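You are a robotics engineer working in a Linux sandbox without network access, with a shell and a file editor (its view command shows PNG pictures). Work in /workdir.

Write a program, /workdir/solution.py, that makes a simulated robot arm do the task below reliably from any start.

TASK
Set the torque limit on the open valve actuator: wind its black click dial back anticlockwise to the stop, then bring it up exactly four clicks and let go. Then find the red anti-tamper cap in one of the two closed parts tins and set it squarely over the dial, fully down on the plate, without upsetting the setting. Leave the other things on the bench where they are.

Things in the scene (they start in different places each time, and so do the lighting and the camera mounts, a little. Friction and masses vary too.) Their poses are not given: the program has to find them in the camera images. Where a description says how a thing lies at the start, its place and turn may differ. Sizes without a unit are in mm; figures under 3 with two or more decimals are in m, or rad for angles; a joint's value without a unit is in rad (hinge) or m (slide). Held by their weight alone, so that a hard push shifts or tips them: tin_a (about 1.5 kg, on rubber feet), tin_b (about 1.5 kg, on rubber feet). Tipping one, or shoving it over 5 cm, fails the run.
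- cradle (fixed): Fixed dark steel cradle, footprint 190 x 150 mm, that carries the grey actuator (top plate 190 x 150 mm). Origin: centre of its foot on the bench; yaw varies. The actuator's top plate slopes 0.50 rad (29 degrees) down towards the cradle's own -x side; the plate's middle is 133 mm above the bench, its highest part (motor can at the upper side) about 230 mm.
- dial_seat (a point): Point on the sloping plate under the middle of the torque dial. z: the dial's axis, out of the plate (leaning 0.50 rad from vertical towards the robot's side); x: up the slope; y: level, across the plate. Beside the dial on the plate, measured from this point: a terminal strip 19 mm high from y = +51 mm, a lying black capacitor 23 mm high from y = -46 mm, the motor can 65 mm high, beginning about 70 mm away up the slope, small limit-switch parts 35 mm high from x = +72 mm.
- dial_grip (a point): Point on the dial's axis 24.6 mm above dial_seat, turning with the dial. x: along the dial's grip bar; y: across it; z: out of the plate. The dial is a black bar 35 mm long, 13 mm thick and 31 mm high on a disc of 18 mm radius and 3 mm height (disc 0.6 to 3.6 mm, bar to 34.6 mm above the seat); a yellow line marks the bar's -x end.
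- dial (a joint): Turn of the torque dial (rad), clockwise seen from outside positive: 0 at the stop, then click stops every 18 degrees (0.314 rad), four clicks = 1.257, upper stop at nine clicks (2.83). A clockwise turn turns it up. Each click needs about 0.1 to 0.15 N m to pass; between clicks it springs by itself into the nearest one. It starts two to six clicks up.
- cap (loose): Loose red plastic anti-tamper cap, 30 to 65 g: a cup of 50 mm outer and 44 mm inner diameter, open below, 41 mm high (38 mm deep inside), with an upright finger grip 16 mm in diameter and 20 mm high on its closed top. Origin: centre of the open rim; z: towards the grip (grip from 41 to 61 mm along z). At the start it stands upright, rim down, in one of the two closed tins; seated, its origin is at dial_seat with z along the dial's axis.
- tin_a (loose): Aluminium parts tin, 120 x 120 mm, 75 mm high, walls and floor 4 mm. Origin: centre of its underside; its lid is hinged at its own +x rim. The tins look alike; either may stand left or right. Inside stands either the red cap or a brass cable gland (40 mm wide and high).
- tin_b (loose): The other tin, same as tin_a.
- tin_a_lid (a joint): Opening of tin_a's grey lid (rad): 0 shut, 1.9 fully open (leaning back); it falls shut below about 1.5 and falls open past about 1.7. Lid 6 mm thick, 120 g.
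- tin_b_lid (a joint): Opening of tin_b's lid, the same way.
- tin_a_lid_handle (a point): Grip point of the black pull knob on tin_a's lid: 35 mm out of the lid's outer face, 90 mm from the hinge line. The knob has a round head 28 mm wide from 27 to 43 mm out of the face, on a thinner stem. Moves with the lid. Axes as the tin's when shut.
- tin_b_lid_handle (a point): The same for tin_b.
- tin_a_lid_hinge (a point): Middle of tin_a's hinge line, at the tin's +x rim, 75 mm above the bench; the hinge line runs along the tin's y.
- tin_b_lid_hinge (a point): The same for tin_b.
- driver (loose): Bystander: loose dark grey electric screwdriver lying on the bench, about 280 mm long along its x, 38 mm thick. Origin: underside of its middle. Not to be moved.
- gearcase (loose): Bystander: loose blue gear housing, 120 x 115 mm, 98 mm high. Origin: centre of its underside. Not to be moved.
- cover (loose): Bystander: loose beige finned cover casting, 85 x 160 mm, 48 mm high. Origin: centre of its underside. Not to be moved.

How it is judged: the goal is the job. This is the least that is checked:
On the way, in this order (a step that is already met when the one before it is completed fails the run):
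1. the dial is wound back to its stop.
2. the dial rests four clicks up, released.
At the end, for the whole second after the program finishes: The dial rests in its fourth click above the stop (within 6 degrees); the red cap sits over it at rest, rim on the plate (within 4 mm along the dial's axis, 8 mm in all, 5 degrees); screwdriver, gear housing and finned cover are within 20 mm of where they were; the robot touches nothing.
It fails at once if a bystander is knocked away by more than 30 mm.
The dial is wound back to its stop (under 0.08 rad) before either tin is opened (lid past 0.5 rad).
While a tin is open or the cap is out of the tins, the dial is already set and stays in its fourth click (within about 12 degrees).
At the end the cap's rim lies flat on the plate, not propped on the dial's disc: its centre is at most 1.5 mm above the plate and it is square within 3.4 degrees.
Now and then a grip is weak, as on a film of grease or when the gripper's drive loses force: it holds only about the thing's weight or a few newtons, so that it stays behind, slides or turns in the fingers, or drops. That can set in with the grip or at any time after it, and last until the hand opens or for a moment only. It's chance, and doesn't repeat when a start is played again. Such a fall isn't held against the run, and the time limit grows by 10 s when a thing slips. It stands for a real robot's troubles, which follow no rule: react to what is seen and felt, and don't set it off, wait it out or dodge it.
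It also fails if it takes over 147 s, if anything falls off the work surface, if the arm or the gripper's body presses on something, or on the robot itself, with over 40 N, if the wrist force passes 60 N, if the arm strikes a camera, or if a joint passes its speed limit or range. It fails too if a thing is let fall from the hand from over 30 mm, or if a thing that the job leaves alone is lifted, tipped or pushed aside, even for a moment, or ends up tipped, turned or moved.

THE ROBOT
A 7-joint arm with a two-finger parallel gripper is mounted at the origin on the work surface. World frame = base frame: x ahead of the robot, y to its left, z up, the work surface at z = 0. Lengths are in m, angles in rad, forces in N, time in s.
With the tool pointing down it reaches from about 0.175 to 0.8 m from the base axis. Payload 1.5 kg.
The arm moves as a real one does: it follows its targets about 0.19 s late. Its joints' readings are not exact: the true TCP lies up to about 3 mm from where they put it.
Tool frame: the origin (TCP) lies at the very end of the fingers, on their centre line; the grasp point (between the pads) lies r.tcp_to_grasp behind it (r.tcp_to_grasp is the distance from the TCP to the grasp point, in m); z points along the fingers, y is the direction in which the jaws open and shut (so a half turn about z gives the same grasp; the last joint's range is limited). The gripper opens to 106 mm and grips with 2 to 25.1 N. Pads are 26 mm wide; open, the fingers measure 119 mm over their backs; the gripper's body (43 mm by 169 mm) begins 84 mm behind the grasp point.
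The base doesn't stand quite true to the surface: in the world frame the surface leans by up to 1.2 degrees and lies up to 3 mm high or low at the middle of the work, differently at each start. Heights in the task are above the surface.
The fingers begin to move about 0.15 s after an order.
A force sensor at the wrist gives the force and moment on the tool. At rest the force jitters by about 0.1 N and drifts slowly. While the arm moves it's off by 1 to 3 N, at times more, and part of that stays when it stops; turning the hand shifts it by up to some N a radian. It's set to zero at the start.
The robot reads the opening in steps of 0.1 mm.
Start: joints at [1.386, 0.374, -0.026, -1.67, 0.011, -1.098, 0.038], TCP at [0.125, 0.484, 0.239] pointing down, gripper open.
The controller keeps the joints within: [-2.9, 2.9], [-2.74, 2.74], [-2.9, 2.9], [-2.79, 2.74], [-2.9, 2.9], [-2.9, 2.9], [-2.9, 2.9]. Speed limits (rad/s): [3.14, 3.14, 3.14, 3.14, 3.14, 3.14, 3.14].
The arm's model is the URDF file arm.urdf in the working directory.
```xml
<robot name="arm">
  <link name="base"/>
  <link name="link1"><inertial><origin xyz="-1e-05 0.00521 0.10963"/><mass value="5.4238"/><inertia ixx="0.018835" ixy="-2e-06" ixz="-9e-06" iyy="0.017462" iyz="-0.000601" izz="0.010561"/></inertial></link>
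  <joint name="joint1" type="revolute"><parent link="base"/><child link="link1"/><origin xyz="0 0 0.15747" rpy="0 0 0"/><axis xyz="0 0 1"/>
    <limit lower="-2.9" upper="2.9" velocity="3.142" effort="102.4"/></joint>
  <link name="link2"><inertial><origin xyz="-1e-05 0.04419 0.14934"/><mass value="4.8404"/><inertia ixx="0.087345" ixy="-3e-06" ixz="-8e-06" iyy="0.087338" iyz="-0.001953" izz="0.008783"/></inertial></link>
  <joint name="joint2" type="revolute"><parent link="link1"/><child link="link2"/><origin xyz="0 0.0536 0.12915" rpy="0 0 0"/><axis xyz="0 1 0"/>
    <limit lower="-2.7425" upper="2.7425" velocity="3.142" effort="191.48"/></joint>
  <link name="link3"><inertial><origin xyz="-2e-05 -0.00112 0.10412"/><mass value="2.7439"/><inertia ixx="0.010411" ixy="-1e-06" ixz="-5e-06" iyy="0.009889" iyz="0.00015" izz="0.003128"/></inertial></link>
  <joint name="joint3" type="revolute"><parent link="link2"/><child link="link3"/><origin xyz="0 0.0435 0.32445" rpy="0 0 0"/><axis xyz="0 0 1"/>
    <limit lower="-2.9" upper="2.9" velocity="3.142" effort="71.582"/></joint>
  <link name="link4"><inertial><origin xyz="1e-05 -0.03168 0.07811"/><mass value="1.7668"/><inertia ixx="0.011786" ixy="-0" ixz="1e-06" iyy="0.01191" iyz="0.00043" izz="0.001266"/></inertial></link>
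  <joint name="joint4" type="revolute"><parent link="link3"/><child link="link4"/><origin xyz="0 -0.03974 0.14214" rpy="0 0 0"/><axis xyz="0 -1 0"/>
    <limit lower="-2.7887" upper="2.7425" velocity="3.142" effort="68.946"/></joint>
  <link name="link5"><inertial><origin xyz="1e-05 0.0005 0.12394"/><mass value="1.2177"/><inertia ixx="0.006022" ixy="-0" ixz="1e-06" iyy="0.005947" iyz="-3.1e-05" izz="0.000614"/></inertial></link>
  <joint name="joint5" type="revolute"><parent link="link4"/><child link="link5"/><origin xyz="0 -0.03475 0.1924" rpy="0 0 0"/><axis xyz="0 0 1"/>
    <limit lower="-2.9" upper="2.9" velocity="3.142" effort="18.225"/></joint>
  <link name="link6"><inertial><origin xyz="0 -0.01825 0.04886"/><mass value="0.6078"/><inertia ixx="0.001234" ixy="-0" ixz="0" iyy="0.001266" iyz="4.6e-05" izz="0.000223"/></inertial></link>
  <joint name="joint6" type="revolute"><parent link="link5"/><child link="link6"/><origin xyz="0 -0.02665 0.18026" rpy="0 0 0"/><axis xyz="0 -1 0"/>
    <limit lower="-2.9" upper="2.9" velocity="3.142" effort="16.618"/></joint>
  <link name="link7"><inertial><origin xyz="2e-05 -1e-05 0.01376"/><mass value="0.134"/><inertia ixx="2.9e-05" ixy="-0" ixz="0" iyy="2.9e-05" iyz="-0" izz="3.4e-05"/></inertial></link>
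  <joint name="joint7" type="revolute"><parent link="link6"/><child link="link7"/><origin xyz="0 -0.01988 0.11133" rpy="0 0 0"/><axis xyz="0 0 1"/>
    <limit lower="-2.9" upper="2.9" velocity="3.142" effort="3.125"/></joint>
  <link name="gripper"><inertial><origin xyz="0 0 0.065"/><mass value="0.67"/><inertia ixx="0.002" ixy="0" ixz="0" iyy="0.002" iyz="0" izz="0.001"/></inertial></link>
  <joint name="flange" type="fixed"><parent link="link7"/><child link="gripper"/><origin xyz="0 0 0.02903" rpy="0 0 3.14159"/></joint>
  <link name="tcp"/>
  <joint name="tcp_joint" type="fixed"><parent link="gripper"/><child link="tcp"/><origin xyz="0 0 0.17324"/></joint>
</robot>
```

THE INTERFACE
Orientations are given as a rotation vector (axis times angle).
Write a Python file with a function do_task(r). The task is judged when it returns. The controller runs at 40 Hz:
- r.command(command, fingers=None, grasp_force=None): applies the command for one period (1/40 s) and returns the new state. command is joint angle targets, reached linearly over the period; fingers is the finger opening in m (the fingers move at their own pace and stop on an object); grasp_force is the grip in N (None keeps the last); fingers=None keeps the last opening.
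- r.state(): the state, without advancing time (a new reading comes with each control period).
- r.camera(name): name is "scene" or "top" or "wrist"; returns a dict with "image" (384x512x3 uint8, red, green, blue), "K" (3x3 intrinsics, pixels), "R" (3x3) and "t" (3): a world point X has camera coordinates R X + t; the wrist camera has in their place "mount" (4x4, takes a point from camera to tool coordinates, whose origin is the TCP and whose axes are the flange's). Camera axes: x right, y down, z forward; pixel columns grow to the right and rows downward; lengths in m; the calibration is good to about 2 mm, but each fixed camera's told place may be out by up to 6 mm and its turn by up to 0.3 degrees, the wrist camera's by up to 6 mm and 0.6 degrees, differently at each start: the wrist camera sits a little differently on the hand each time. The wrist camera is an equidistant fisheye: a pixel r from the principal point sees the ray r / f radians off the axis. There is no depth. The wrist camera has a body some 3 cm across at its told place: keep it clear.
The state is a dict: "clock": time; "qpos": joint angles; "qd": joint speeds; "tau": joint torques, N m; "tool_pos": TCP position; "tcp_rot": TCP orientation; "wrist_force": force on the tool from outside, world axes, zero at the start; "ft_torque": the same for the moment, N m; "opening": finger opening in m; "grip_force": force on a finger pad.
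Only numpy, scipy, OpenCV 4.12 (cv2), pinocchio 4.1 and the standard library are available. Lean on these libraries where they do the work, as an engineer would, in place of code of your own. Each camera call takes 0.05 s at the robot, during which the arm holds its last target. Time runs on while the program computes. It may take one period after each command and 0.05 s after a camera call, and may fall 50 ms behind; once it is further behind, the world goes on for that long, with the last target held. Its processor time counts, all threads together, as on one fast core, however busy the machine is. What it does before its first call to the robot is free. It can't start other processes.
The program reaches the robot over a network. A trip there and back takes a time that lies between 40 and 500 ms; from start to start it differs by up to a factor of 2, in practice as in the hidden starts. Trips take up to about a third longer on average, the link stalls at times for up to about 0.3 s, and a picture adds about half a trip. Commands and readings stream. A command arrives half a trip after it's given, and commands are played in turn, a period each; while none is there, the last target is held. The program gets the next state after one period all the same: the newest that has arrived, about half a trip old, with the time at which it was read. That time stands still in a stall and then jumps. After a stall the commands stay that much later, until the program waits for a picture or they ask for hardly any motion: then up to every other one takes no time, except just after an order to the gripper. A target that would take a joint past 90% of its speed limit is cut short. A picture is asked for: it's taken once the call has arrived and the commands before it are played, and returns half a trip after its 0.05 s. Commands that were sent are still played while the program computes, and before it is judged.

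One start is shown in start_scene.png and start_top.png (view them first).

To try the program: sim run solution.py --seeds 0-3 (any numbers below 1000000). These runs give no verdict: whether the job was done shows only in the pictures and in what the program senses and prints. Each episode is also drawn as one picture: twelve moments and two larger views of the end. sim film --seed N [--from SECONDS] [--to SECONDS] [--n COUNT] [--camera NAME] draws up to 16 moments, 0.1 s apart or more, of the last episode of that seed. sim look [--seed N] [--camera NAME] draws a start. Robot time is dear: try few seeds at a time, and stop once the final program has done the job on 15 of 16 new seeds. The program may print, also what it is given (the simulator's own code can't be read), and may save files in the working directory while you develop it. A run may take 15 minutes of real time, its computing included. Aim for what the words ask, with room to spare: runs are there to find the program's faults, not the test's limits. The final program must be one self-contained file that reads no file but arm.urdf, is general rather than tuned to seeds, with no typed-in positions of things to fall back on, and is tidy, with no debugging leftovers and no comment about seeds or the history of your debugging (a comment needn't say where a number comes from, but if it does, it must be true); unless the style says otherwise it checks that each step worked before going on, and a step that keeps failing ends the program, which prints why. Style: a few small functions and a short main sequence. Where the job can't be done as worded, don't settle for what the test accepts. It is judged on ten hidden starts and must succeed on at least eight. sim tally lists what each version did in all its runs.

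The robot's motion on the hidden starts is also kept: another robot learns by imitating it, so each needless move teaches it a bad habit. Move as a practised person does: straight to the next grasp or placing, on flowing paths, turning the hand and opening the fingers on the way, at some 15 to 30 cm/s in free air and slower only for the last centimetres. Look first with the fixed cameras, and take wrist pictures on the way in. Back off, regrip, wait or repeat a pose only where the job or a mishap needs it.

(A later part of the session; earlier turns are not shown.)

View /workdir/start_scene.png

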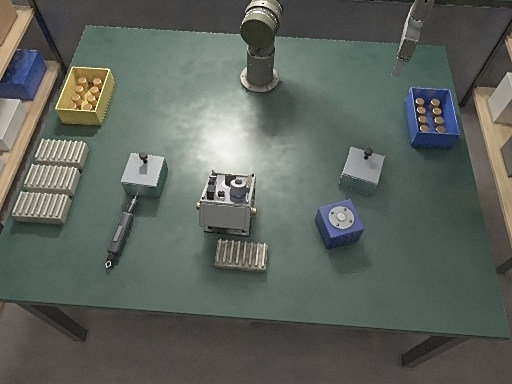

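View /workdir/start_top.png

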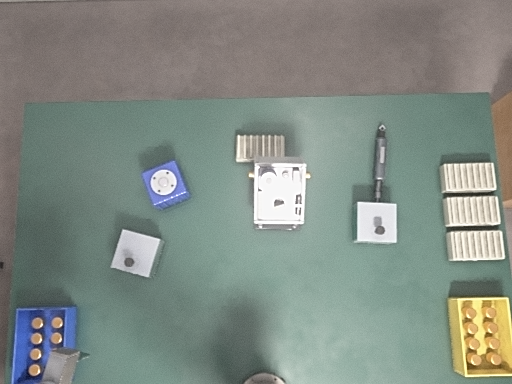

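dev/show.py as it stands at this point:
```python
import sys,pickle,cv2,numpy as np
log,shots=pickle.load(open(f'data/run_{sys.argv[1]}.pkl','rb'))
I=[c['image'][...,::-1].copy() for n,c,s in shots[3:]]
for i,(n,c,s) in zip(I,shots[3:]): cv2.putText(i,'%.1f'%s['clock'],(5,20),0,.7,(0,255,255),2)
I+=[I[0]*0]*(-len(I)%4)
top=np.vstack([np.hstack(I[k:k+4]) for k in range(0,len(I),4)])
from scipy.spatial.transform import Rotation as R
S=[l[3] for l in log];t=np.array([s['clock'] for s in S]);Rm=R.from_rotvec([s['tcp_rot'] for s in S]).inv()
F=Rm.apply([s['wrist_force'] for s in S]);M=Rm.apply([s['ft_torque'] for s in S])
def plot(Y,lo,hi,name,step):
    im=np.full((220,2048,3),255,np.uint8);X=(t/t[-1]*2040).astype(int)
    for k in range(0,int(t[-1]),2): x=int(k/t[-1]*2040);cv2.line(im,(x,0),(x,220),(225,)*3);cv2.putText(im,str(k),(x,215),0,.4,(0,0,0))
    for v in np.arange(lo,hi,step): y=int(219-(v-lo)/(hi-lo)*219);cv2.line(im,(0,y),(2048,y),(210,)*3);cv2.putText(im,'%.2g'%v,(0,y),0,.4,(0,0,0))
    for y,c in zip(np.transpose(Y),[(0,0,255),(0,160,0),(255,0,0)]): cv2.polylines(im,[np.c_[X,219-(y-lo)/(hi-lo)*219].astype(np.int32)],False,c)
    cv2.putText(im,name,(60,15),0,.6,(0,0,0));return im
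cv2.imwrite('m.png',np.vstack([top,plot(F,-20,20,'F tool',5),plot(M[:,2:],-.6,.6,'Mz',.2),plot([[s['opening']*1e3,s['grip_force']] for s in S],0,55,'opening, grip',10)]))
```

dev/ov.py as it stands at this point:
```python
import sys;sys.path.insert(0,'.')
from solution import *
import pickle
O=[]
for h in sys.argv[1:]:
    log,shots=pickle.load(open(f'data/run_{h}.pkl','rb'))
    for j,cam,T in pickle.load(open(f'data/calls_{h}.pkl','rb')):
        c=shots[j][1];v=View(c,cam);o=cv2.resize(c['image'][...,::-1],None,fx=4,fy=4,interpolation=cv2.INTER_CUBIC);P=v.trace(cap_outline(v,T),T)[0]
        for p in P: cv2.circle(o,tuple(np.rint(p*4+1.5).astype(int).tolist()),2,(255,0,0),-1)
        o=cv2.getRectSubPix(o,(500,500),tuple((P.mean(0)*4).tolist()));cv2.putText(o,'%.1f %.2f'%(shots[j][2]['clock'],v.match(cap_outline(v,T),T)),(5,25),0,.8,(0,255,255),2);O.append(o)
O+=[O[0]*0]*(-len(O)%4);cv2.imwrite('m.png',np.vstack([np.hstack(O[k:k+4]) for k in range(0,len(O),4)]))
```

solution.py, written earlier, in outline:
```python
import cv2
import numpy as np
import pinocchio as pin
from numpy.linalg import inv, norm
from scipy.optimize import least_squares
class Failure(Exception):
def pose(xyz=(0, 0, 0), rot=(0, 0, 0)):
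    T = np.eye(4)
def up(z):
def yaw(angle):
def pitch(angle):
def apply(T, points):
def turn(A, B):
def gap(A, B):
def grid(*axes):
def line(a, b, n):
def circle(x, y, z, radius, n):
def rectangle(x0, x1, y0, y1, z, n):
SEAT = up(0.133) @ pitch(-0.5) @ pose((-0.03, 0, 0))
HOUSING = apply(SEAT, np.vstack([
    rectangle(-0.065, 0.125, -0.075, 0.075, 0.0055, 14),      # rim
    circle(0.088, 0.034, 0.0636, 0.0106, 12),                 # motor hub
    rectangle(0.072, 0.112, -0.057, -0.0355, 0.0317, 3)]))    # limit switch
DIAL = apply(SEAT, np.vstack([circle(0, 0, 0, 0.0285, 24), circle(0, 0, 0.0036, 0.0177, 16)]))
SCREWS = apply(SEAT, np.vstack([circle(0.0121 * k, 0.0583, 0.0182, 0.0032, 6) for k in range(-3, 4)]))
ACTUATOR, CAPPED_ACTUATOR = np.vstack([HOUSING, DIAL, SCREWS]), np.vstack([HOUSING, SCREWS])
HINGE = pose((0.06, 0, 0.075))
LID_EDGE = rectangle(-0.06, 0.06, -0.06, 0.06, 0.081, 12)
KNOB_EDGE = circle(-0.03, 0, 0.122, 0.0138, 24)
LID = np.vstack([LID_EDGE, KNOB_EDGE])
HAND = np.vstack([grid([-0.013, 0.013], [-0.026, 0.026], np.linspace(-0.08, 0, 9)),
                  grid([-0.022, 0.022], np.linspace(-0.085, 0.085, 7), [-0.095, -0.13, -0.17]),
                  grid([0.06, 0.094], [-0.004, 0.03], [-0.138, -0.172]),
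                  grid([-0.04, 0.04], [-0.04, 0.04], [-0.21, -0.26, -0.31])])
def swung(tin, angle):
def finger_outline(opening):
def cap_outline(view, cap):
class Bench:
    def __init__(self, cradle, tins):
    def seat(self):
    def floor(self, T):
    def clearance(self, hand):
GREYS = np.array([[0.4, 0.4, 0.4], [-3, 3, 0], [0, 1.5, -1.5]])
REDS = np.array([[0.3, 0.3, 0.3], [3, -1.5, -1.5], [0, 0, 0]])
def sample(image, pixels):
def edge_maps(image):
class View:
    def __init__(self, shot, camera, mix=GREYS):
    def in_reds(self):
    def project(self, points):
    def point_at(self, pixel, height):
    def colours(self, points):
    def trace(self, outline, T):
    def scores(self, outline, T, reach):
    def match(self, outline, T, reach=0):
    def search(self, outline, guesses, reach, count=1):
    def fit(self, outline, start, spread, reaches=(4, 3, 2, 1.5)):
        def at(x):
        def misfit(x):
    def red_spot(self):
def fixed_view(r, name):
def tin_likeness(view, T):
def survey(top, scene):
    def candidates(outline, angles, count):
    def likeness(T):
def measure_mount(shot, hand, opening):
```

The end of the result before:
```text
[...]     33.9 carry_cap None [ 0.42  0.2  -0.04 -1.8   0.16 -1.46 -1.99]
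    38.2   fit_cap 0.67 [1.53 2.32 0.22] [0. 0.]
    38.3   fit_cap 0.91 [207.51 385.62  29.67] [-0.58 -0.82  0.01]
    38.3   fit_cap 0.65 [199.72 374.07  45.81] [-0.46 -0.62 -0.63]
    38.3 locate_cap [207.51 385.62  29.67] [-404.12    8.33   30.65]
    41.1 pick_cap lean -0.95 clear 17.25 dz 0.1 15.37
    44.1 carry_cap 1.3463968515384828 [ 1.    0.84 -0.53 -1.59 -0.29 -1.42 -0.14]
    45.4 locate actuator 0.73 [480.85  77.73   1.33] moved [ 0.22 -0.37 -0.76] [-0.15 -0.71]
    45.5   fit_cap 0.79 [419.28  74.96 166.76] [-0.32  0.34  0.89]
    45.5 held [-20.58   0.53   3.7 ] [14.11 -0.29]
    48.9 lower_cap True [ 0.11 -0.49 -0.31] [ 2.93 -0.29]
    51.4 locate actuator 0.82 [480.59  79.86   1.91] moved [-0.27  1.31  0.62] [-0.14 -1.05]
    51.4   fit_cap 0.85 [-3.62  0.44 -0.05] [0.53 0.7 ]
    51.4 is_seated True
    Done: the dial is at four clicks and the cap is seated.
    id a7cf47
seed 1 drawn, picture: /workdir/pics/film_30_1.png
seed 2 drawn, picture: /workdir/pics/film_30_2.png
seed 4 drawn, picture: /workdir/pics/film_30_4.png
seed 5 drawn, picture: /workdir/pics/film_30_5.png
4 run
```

```bash
cd /workdir; python3 dev/show.py 1c722a; python3 -c "
import cv2;i=cv2.imread('m.png');cv2.imwrite('ma.png',i[-660:])"; python3 dev/ov.py f9c0ac 360e70 a7cf47; python3 - <<'E'
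import pickle
log,_=pickle.load(open('data/run_1c722a.pkl','rb'))
for q,f,g,s in log[::2]:
    if 25<s['clock']<26.3 or 31.4<s['clock']<32.6: print(round(s['clock'],2),round(s['tool_pos'][2]*1e3,1),round(s['opening']*1e3,1),round(s['grip_force'],1),round(s['wrist_force'][2],1),f,g)
E
```

View /workdir/m.png

View /workdir/pics/film_30_1.png

```text
25.02 48.7 40.0 0.0 -1.1 0 10
25.06 47.9 40.0 0.0 -0.6 0 10
25.06 47.9 40.0 0.0 -0.6 0 10
25.18 46.6 38.4 0.0 -0.4 0 10
25.23 46.4 31.0 0.0 -0.1 0 10
25.28 46.3 21.1 0.0 -0.3 0 10
25.33 46.2 15.6 10.0 0.4 0 10
25.41 46.2 15.6 10.0 0.6 None None
25.42 46.2 15.6 10.0 0.6 None None
25.47 46.2 15.6 10.0 1.1 None None
25.52 46.1 15.6 7.5 0.3 None None
25.61 45.6 15.9 1.6 -0.0 None None
25.65 45.6 15.9 1.6 -0.1 None None
25.68 45.6 15.9 1.6 -0.2 None None
25.73 45.6 15.9 1.6 -0.1 None None
25.86 45.5 15.9 1.6 -0.1 None None
25.89 45.5 15.9 1.6 -0.1 None None
25.93 45.5 15.9 1.6 0.0 None None
25.98 45.6 15.9 1.6 -0.6 None None
26.06 47.0 15.9 1.6 -0.9 None None
26.11 49.9 15.9 1.6 -0.5 None None
26.13 52.1 15.9 1.6 -1.2 None None
26.18 58.1 15.5 1.5 -1.8 None None
26.23 66.4 6.7 0.0 -1.1 None None
26.25 69.6 4.7 0.0 -0.4 None None
26.29 77.7 1.9 0.0 -0.7 None None
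31.45 47.4 40.0 0.0 -0.2 0 10
31.49 47.2 36.3 0.0 -0.1 0 10
31.54 47.1 27.8 0.0 -0.4 0 10
31.61 46.9 15.6 10.1 0.1 0 10
31.7 46.9 15.5 10.0 0.7 None None
31.75 46.9 15.5 10.0 0.8 None None
31.8 46.9 15.6 6.7 0.5 None None
31.82 46.8 15.7 5.2 0.3 None None
31.88 46.7 15.7 4.6 -0.1 None None
31.93 46.7 15.7 4.6 0.4 None None
31.99 46.6 15.7 4.5 0.1 None None
32.04 46.6 15.7 4.5 0.3 None None
32.12 46.6 15.7 4.5 -0.1 None None
32.17 46.6 15.7 4.5 0.1 None None
32.18 46.6 15.7 4.5 -0.1 None None
32.22 46.6 15.7 4.5 0.1 None None
32.27 46.6 15.7 4.5 -0.5 None None
32.37 49.8 15.7 4.5 -0.8 None None
32.42 54.4 15.5 4.5 -0.7 None None
32.45 58.7 15.0 4.4 -1.4 None None
32.48 62.7 9.5 0.0 -0.8 None None
32.54 75.6 2.3 0.0 -0.1 None None
32.58 84.8 1.0 0.0 -0.6 None None
```

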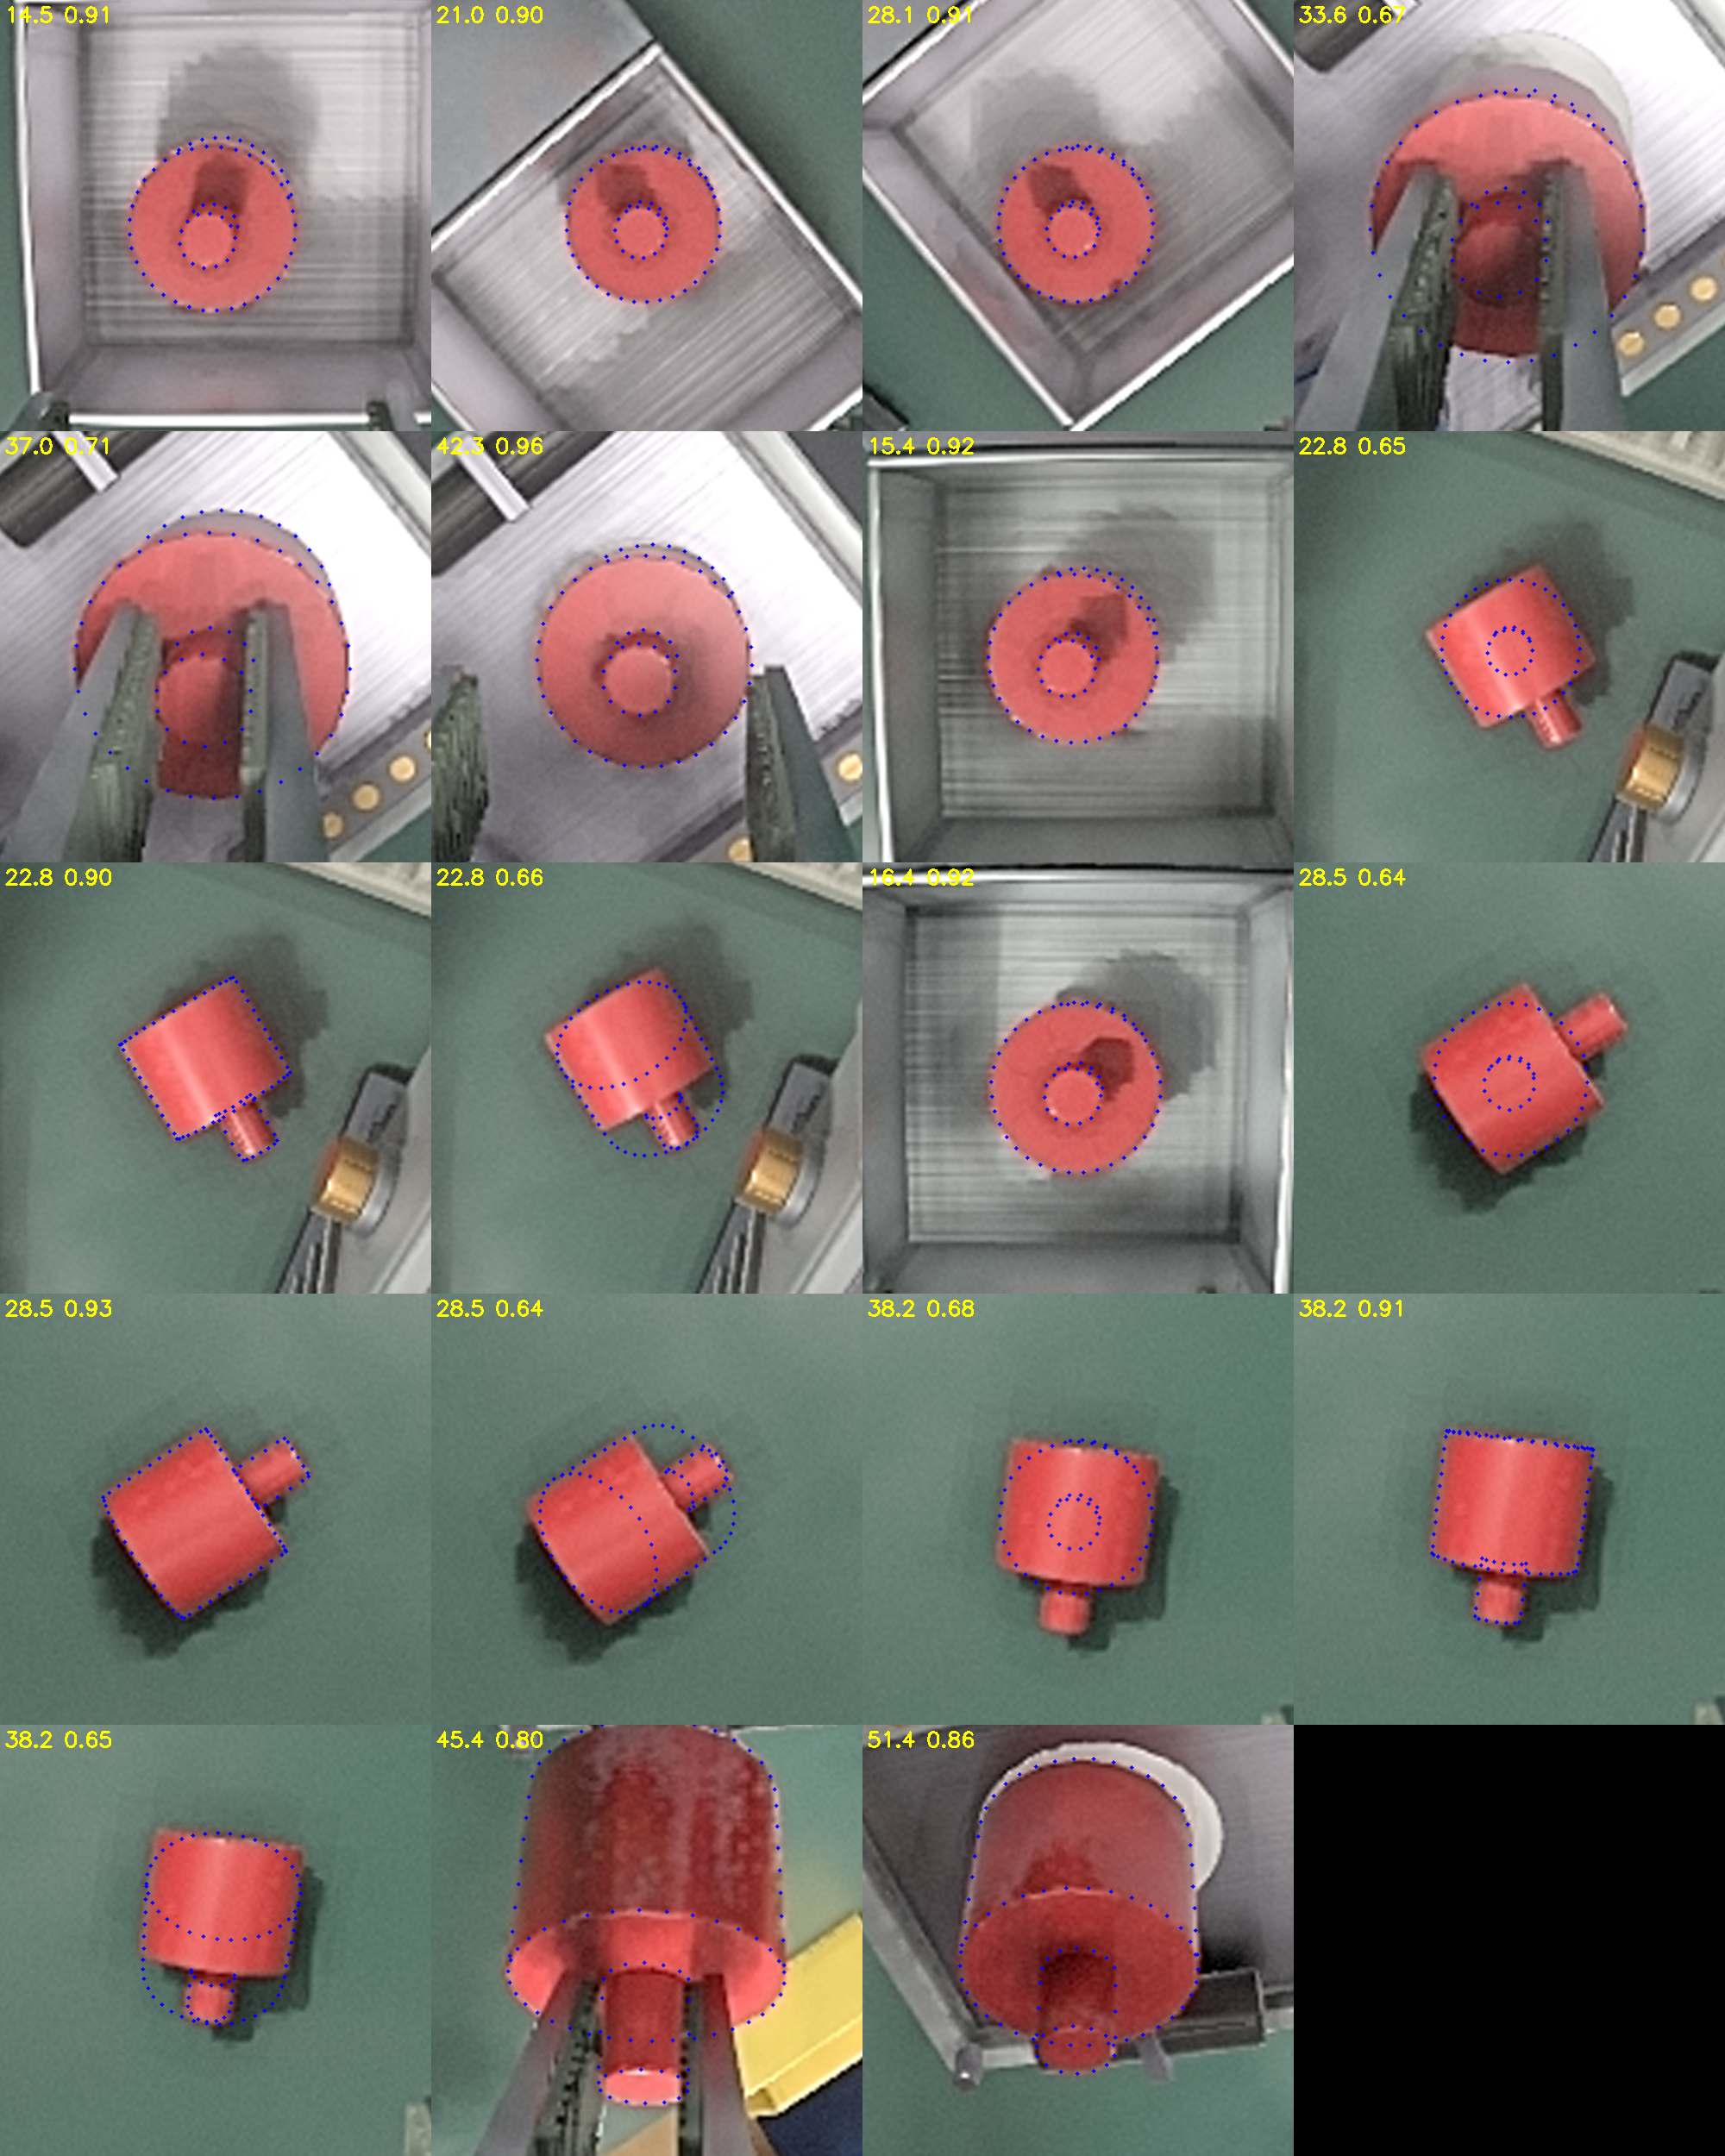

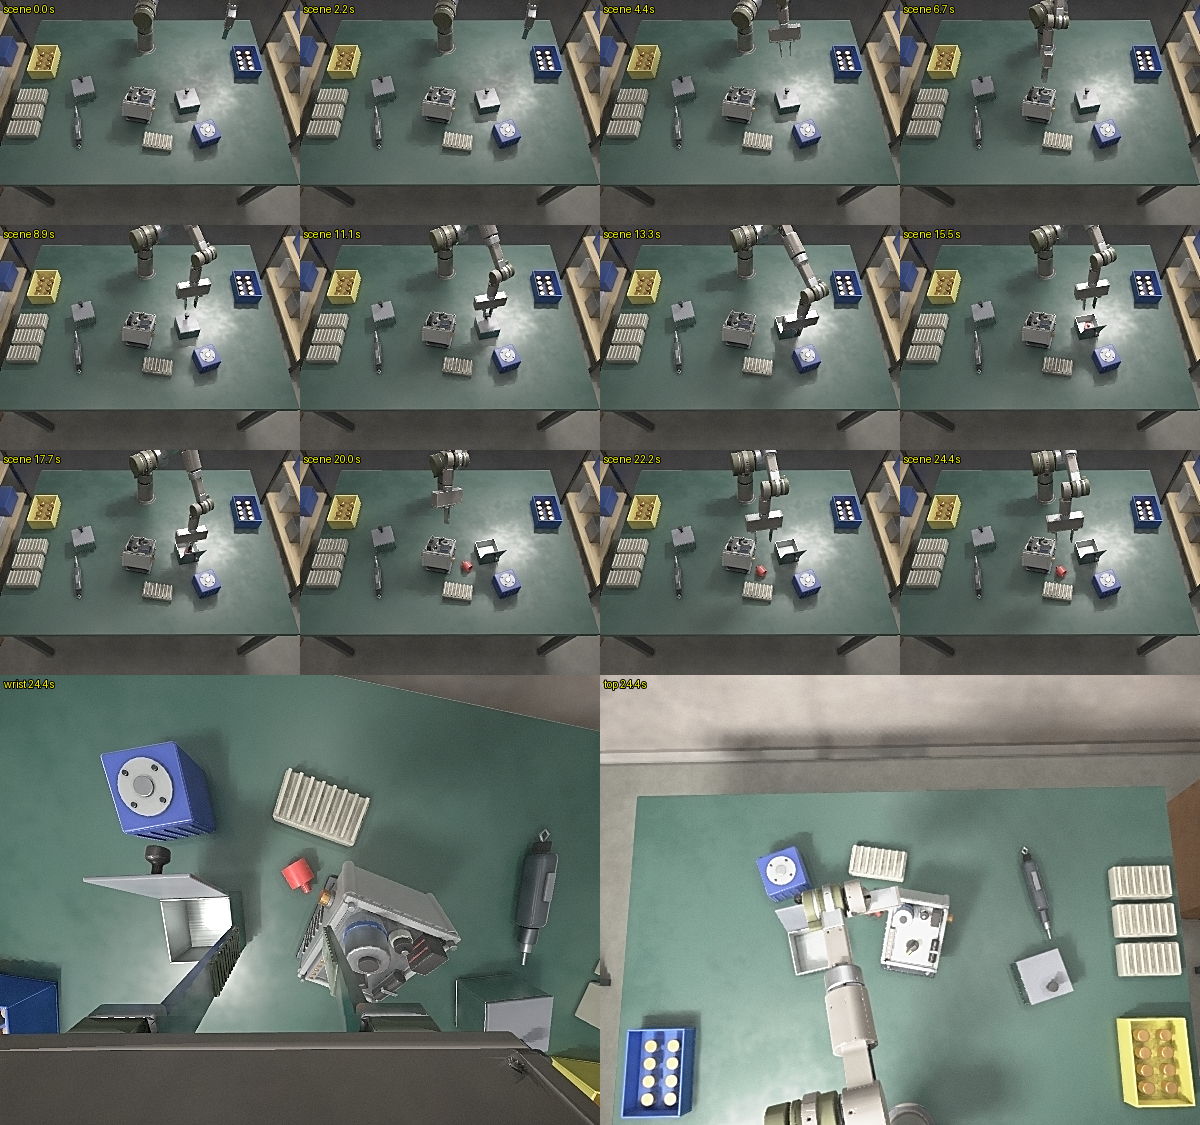

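```bash
cd /workdir; cat > dev/t15.py <<'E'
import sys;sys.path.insert(0,'.')
import solution
from solution import *
import pickle,glob
np.set_printoptions(precision=1,suppress=True,linewidth=220)
def outline2(view, cap):
    eye, edges = apply(inv(cap), view.camera[:3, 3]), []
    for radius, z0, z1, n in ((0.0247, 0, 0.041, 36), (0.0077, 0.041, 0.061, 14)):
        ring = circle(0, 0, z0, radius, n)
        edges+=[circle(0, 0, z1, radius, n),ring[ring[:, 0, :2] @ eye[:2] / radius - radius > TH*norm(eye)]]
    return np.vstack(edges)
sw=np.arange(-.2,.21,.04)
for f in sorted(glob.glob('data/run_*.pkl')):
    log,shots=pickle.load(open(f,'rb'))
    try: C=pickle.load(open(f.replace('run_','calls_'),'rb'))
    except: continue
    M=measure_mount(shots[2][1],DOWN,.1059);seen=set()
    for j,cam,T in C:
        if not .014<shots[j][2]['opening']<.017 or j in seen: continue
        seen.add(j);H=cam@inv(M);g=inv(T)@H;lean=np.arcsin(g[0,2])
        if abs(lean)>.5: continue
        print(f[9:15],j,'fitted lean %.2f'%lean)
        L=np.arange(-.12,.36,.03)
        for l,TH in((.3,0),(.3,.04),(.7,.04),(1.2,.04)):
            v=View(shots[j][1],cam,np.array([[l]*3,[3,-1.5,-1.5],[0,0,0]]));top=apply(T,(0,0,.041))
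            S=[]
            for a in L:
                G=max([T@up(.041+z)@pitch(a-lean)@up(-.041) for z in(-.002,0,.002)],key=lambda G:v.match(outline2(v,G),G,2));S.append(v.match(outline2(v,G),G,2))
            print('   ',l,TH,(np.array(S)*100).round().astype(int),'%.2f'%L[np.argmax(S)])
E
python3 dev/t15.py
```

```text
1c722a 12 fitted lean 0.09
    0.3 0 [58 57 57 66 72 74 75 76 74 73 68 62 63 65 65 64] 0.09
    0.3 0.04 [58 57 56 66 71 73 75 75 73 72 67 60 61 64 63 63] 0.09
    0.7 0.04 [63 61 61 68 73 75 77 78 76 73 68 62 64 66 65 64] 0.09
    1.2 0.04 [66 64 64 70 74 76 77 79 77 73 68 67 67 68 67 66] 0.09
42f917 9 fitted lean 0.01
    0.3 0 [61 65 70 74 76 76 74 71 65 60 60 61 63 62 63 63] 0.00
    0.3 0.04 [60 64 70 73 75 75 74 71 64 59 59 60 61 60 59 60] 0.00
    0.7 0.04 [62 65 70 74 78 76 75 71 63 60 61 61 61 61 61 61] 0.00
    1.2 0.04 [65 66 71 75 78 76 75 71 65 63 64 64 62 62 63 63] 0.00
ac56b5 9 fitted lean 0.18
    0.3 0 [46 51 52 55 54 54 57 64 72 79 79 78 75 76 75 74] 0.18
    0.3 0.04 [46 50 52 54 54 55 58 64 71 78 78 77 74 73 71 72] 0.15
    0.7 0.04 [50 53 55 59 59 57 59 65 73 77 77 77 75 74 73 73] 0.18
    1.2 0.04 [53 57 58 62 63 60 60 66 73 76 77 77 74 74 74 73] 0.21
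baad95 9 fitted lean 0.05
    0.3 0 [54 57 63 71 75 78 78 79 76 71 65 63 61 62 63 63] 0.09
    0.3 0.04 [53 56 62 70 75 77 78 78 76 71 64 62 61 63 63 62] 0.06
    0.7 0.04 [57 59 65 73 79 81 82 81 79 73 66 64 64 67 67 68] 0.06
    1.2 0.04 [60 63 67 73 79 81 82 81 79 73 66 65 64 68 69 69] 0.06
cef48a 13 fitted lean 0.17
    0.3 0 [47 50 51 50 49 49 51 55 61 64 64 61 62 65 65 61] 0.30
    0.3 0.04 [47 49 50 50 49 49 51 55 60 64 64 59 60 62 60 58] 0.15
    0.7 0.04 [50 52 53 53 53 53 54 58 64 67 67 61 60 62 61 58] 0.15
    1.2 0.04 [51 54 54 54 55 55 55 59 66 69 68 63 60 62 63 60] 0.15
cef48a 17 fitted lean 0.15
    0.3 0 [47 47 47 48 50 55 59 66 71 72 71 68 64 68 69 67] 0.15
    0.3 0.04 [47 47 47 49 50 55 59 65 70 71 71 66 62 67 66 63] 0.15
    0.7 0.04 [50 50 50 52 54 57 60 66 72 74 71 66 63 67 67 65] 0.15
    1.2 0.04 [53 54 54 56 57 59 62 67 74 76 73 67 64 66 67 66] 0.15
f79e26 7 fitted lean 0.07
    0.3 0 [54 51 54 63 68 71 73 75 73 67 60 59 59 61 64 62] 0.09
    0.3 0.04 [54 51 53 62 67 71 73 74 72 66 59 58 59 60 61 60] 0.09
    0.7 0.04 [60 58 59 65 70 73 75 76 73 67 60 59 60 61 62 61] 0.09
    1.2 0.04 [64 62 64 68 73 75 76 77 74 67 61 60 61 62 62 62] 0.09
f9c0ac 10 fitted lean 0.29
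    0.3 0 [46 49 51 51 51 54 57 61 66 68 69 69 69 68 67 66] 0.24
    0.3 0.04 [46 48 50 51 52 54 57 60 65 67 68 67 68 65 64 65] 0.24
    0.7 0.04 [51 55 57 58 58 61 63 64 68 71 71 70 71 67 68 69] 0.15
    1.2 0.04 [56 59 61 62 63 65 66 67 70 73 73 72 72 69 71 72] 0.15
f9c0ac 11 fitted lean 0.20
    0.3 0 [43 42 43 44 45 47 50 54 60 66 71 72 72 71 68 65] 0.21
    0.3 0.04 [42 42 43 45 46 48 51 54 59 65 70 70 71 69 65 64] 0.24
    0.7 0.04 [46 46 46 49 49 51 55 59 63 68 73 74 73 71 67 67] 0.21
    1.2 0.04 [49 49 50 52 52 53 58 62 65 70 74 76 75 72 69 70] 0.21
```

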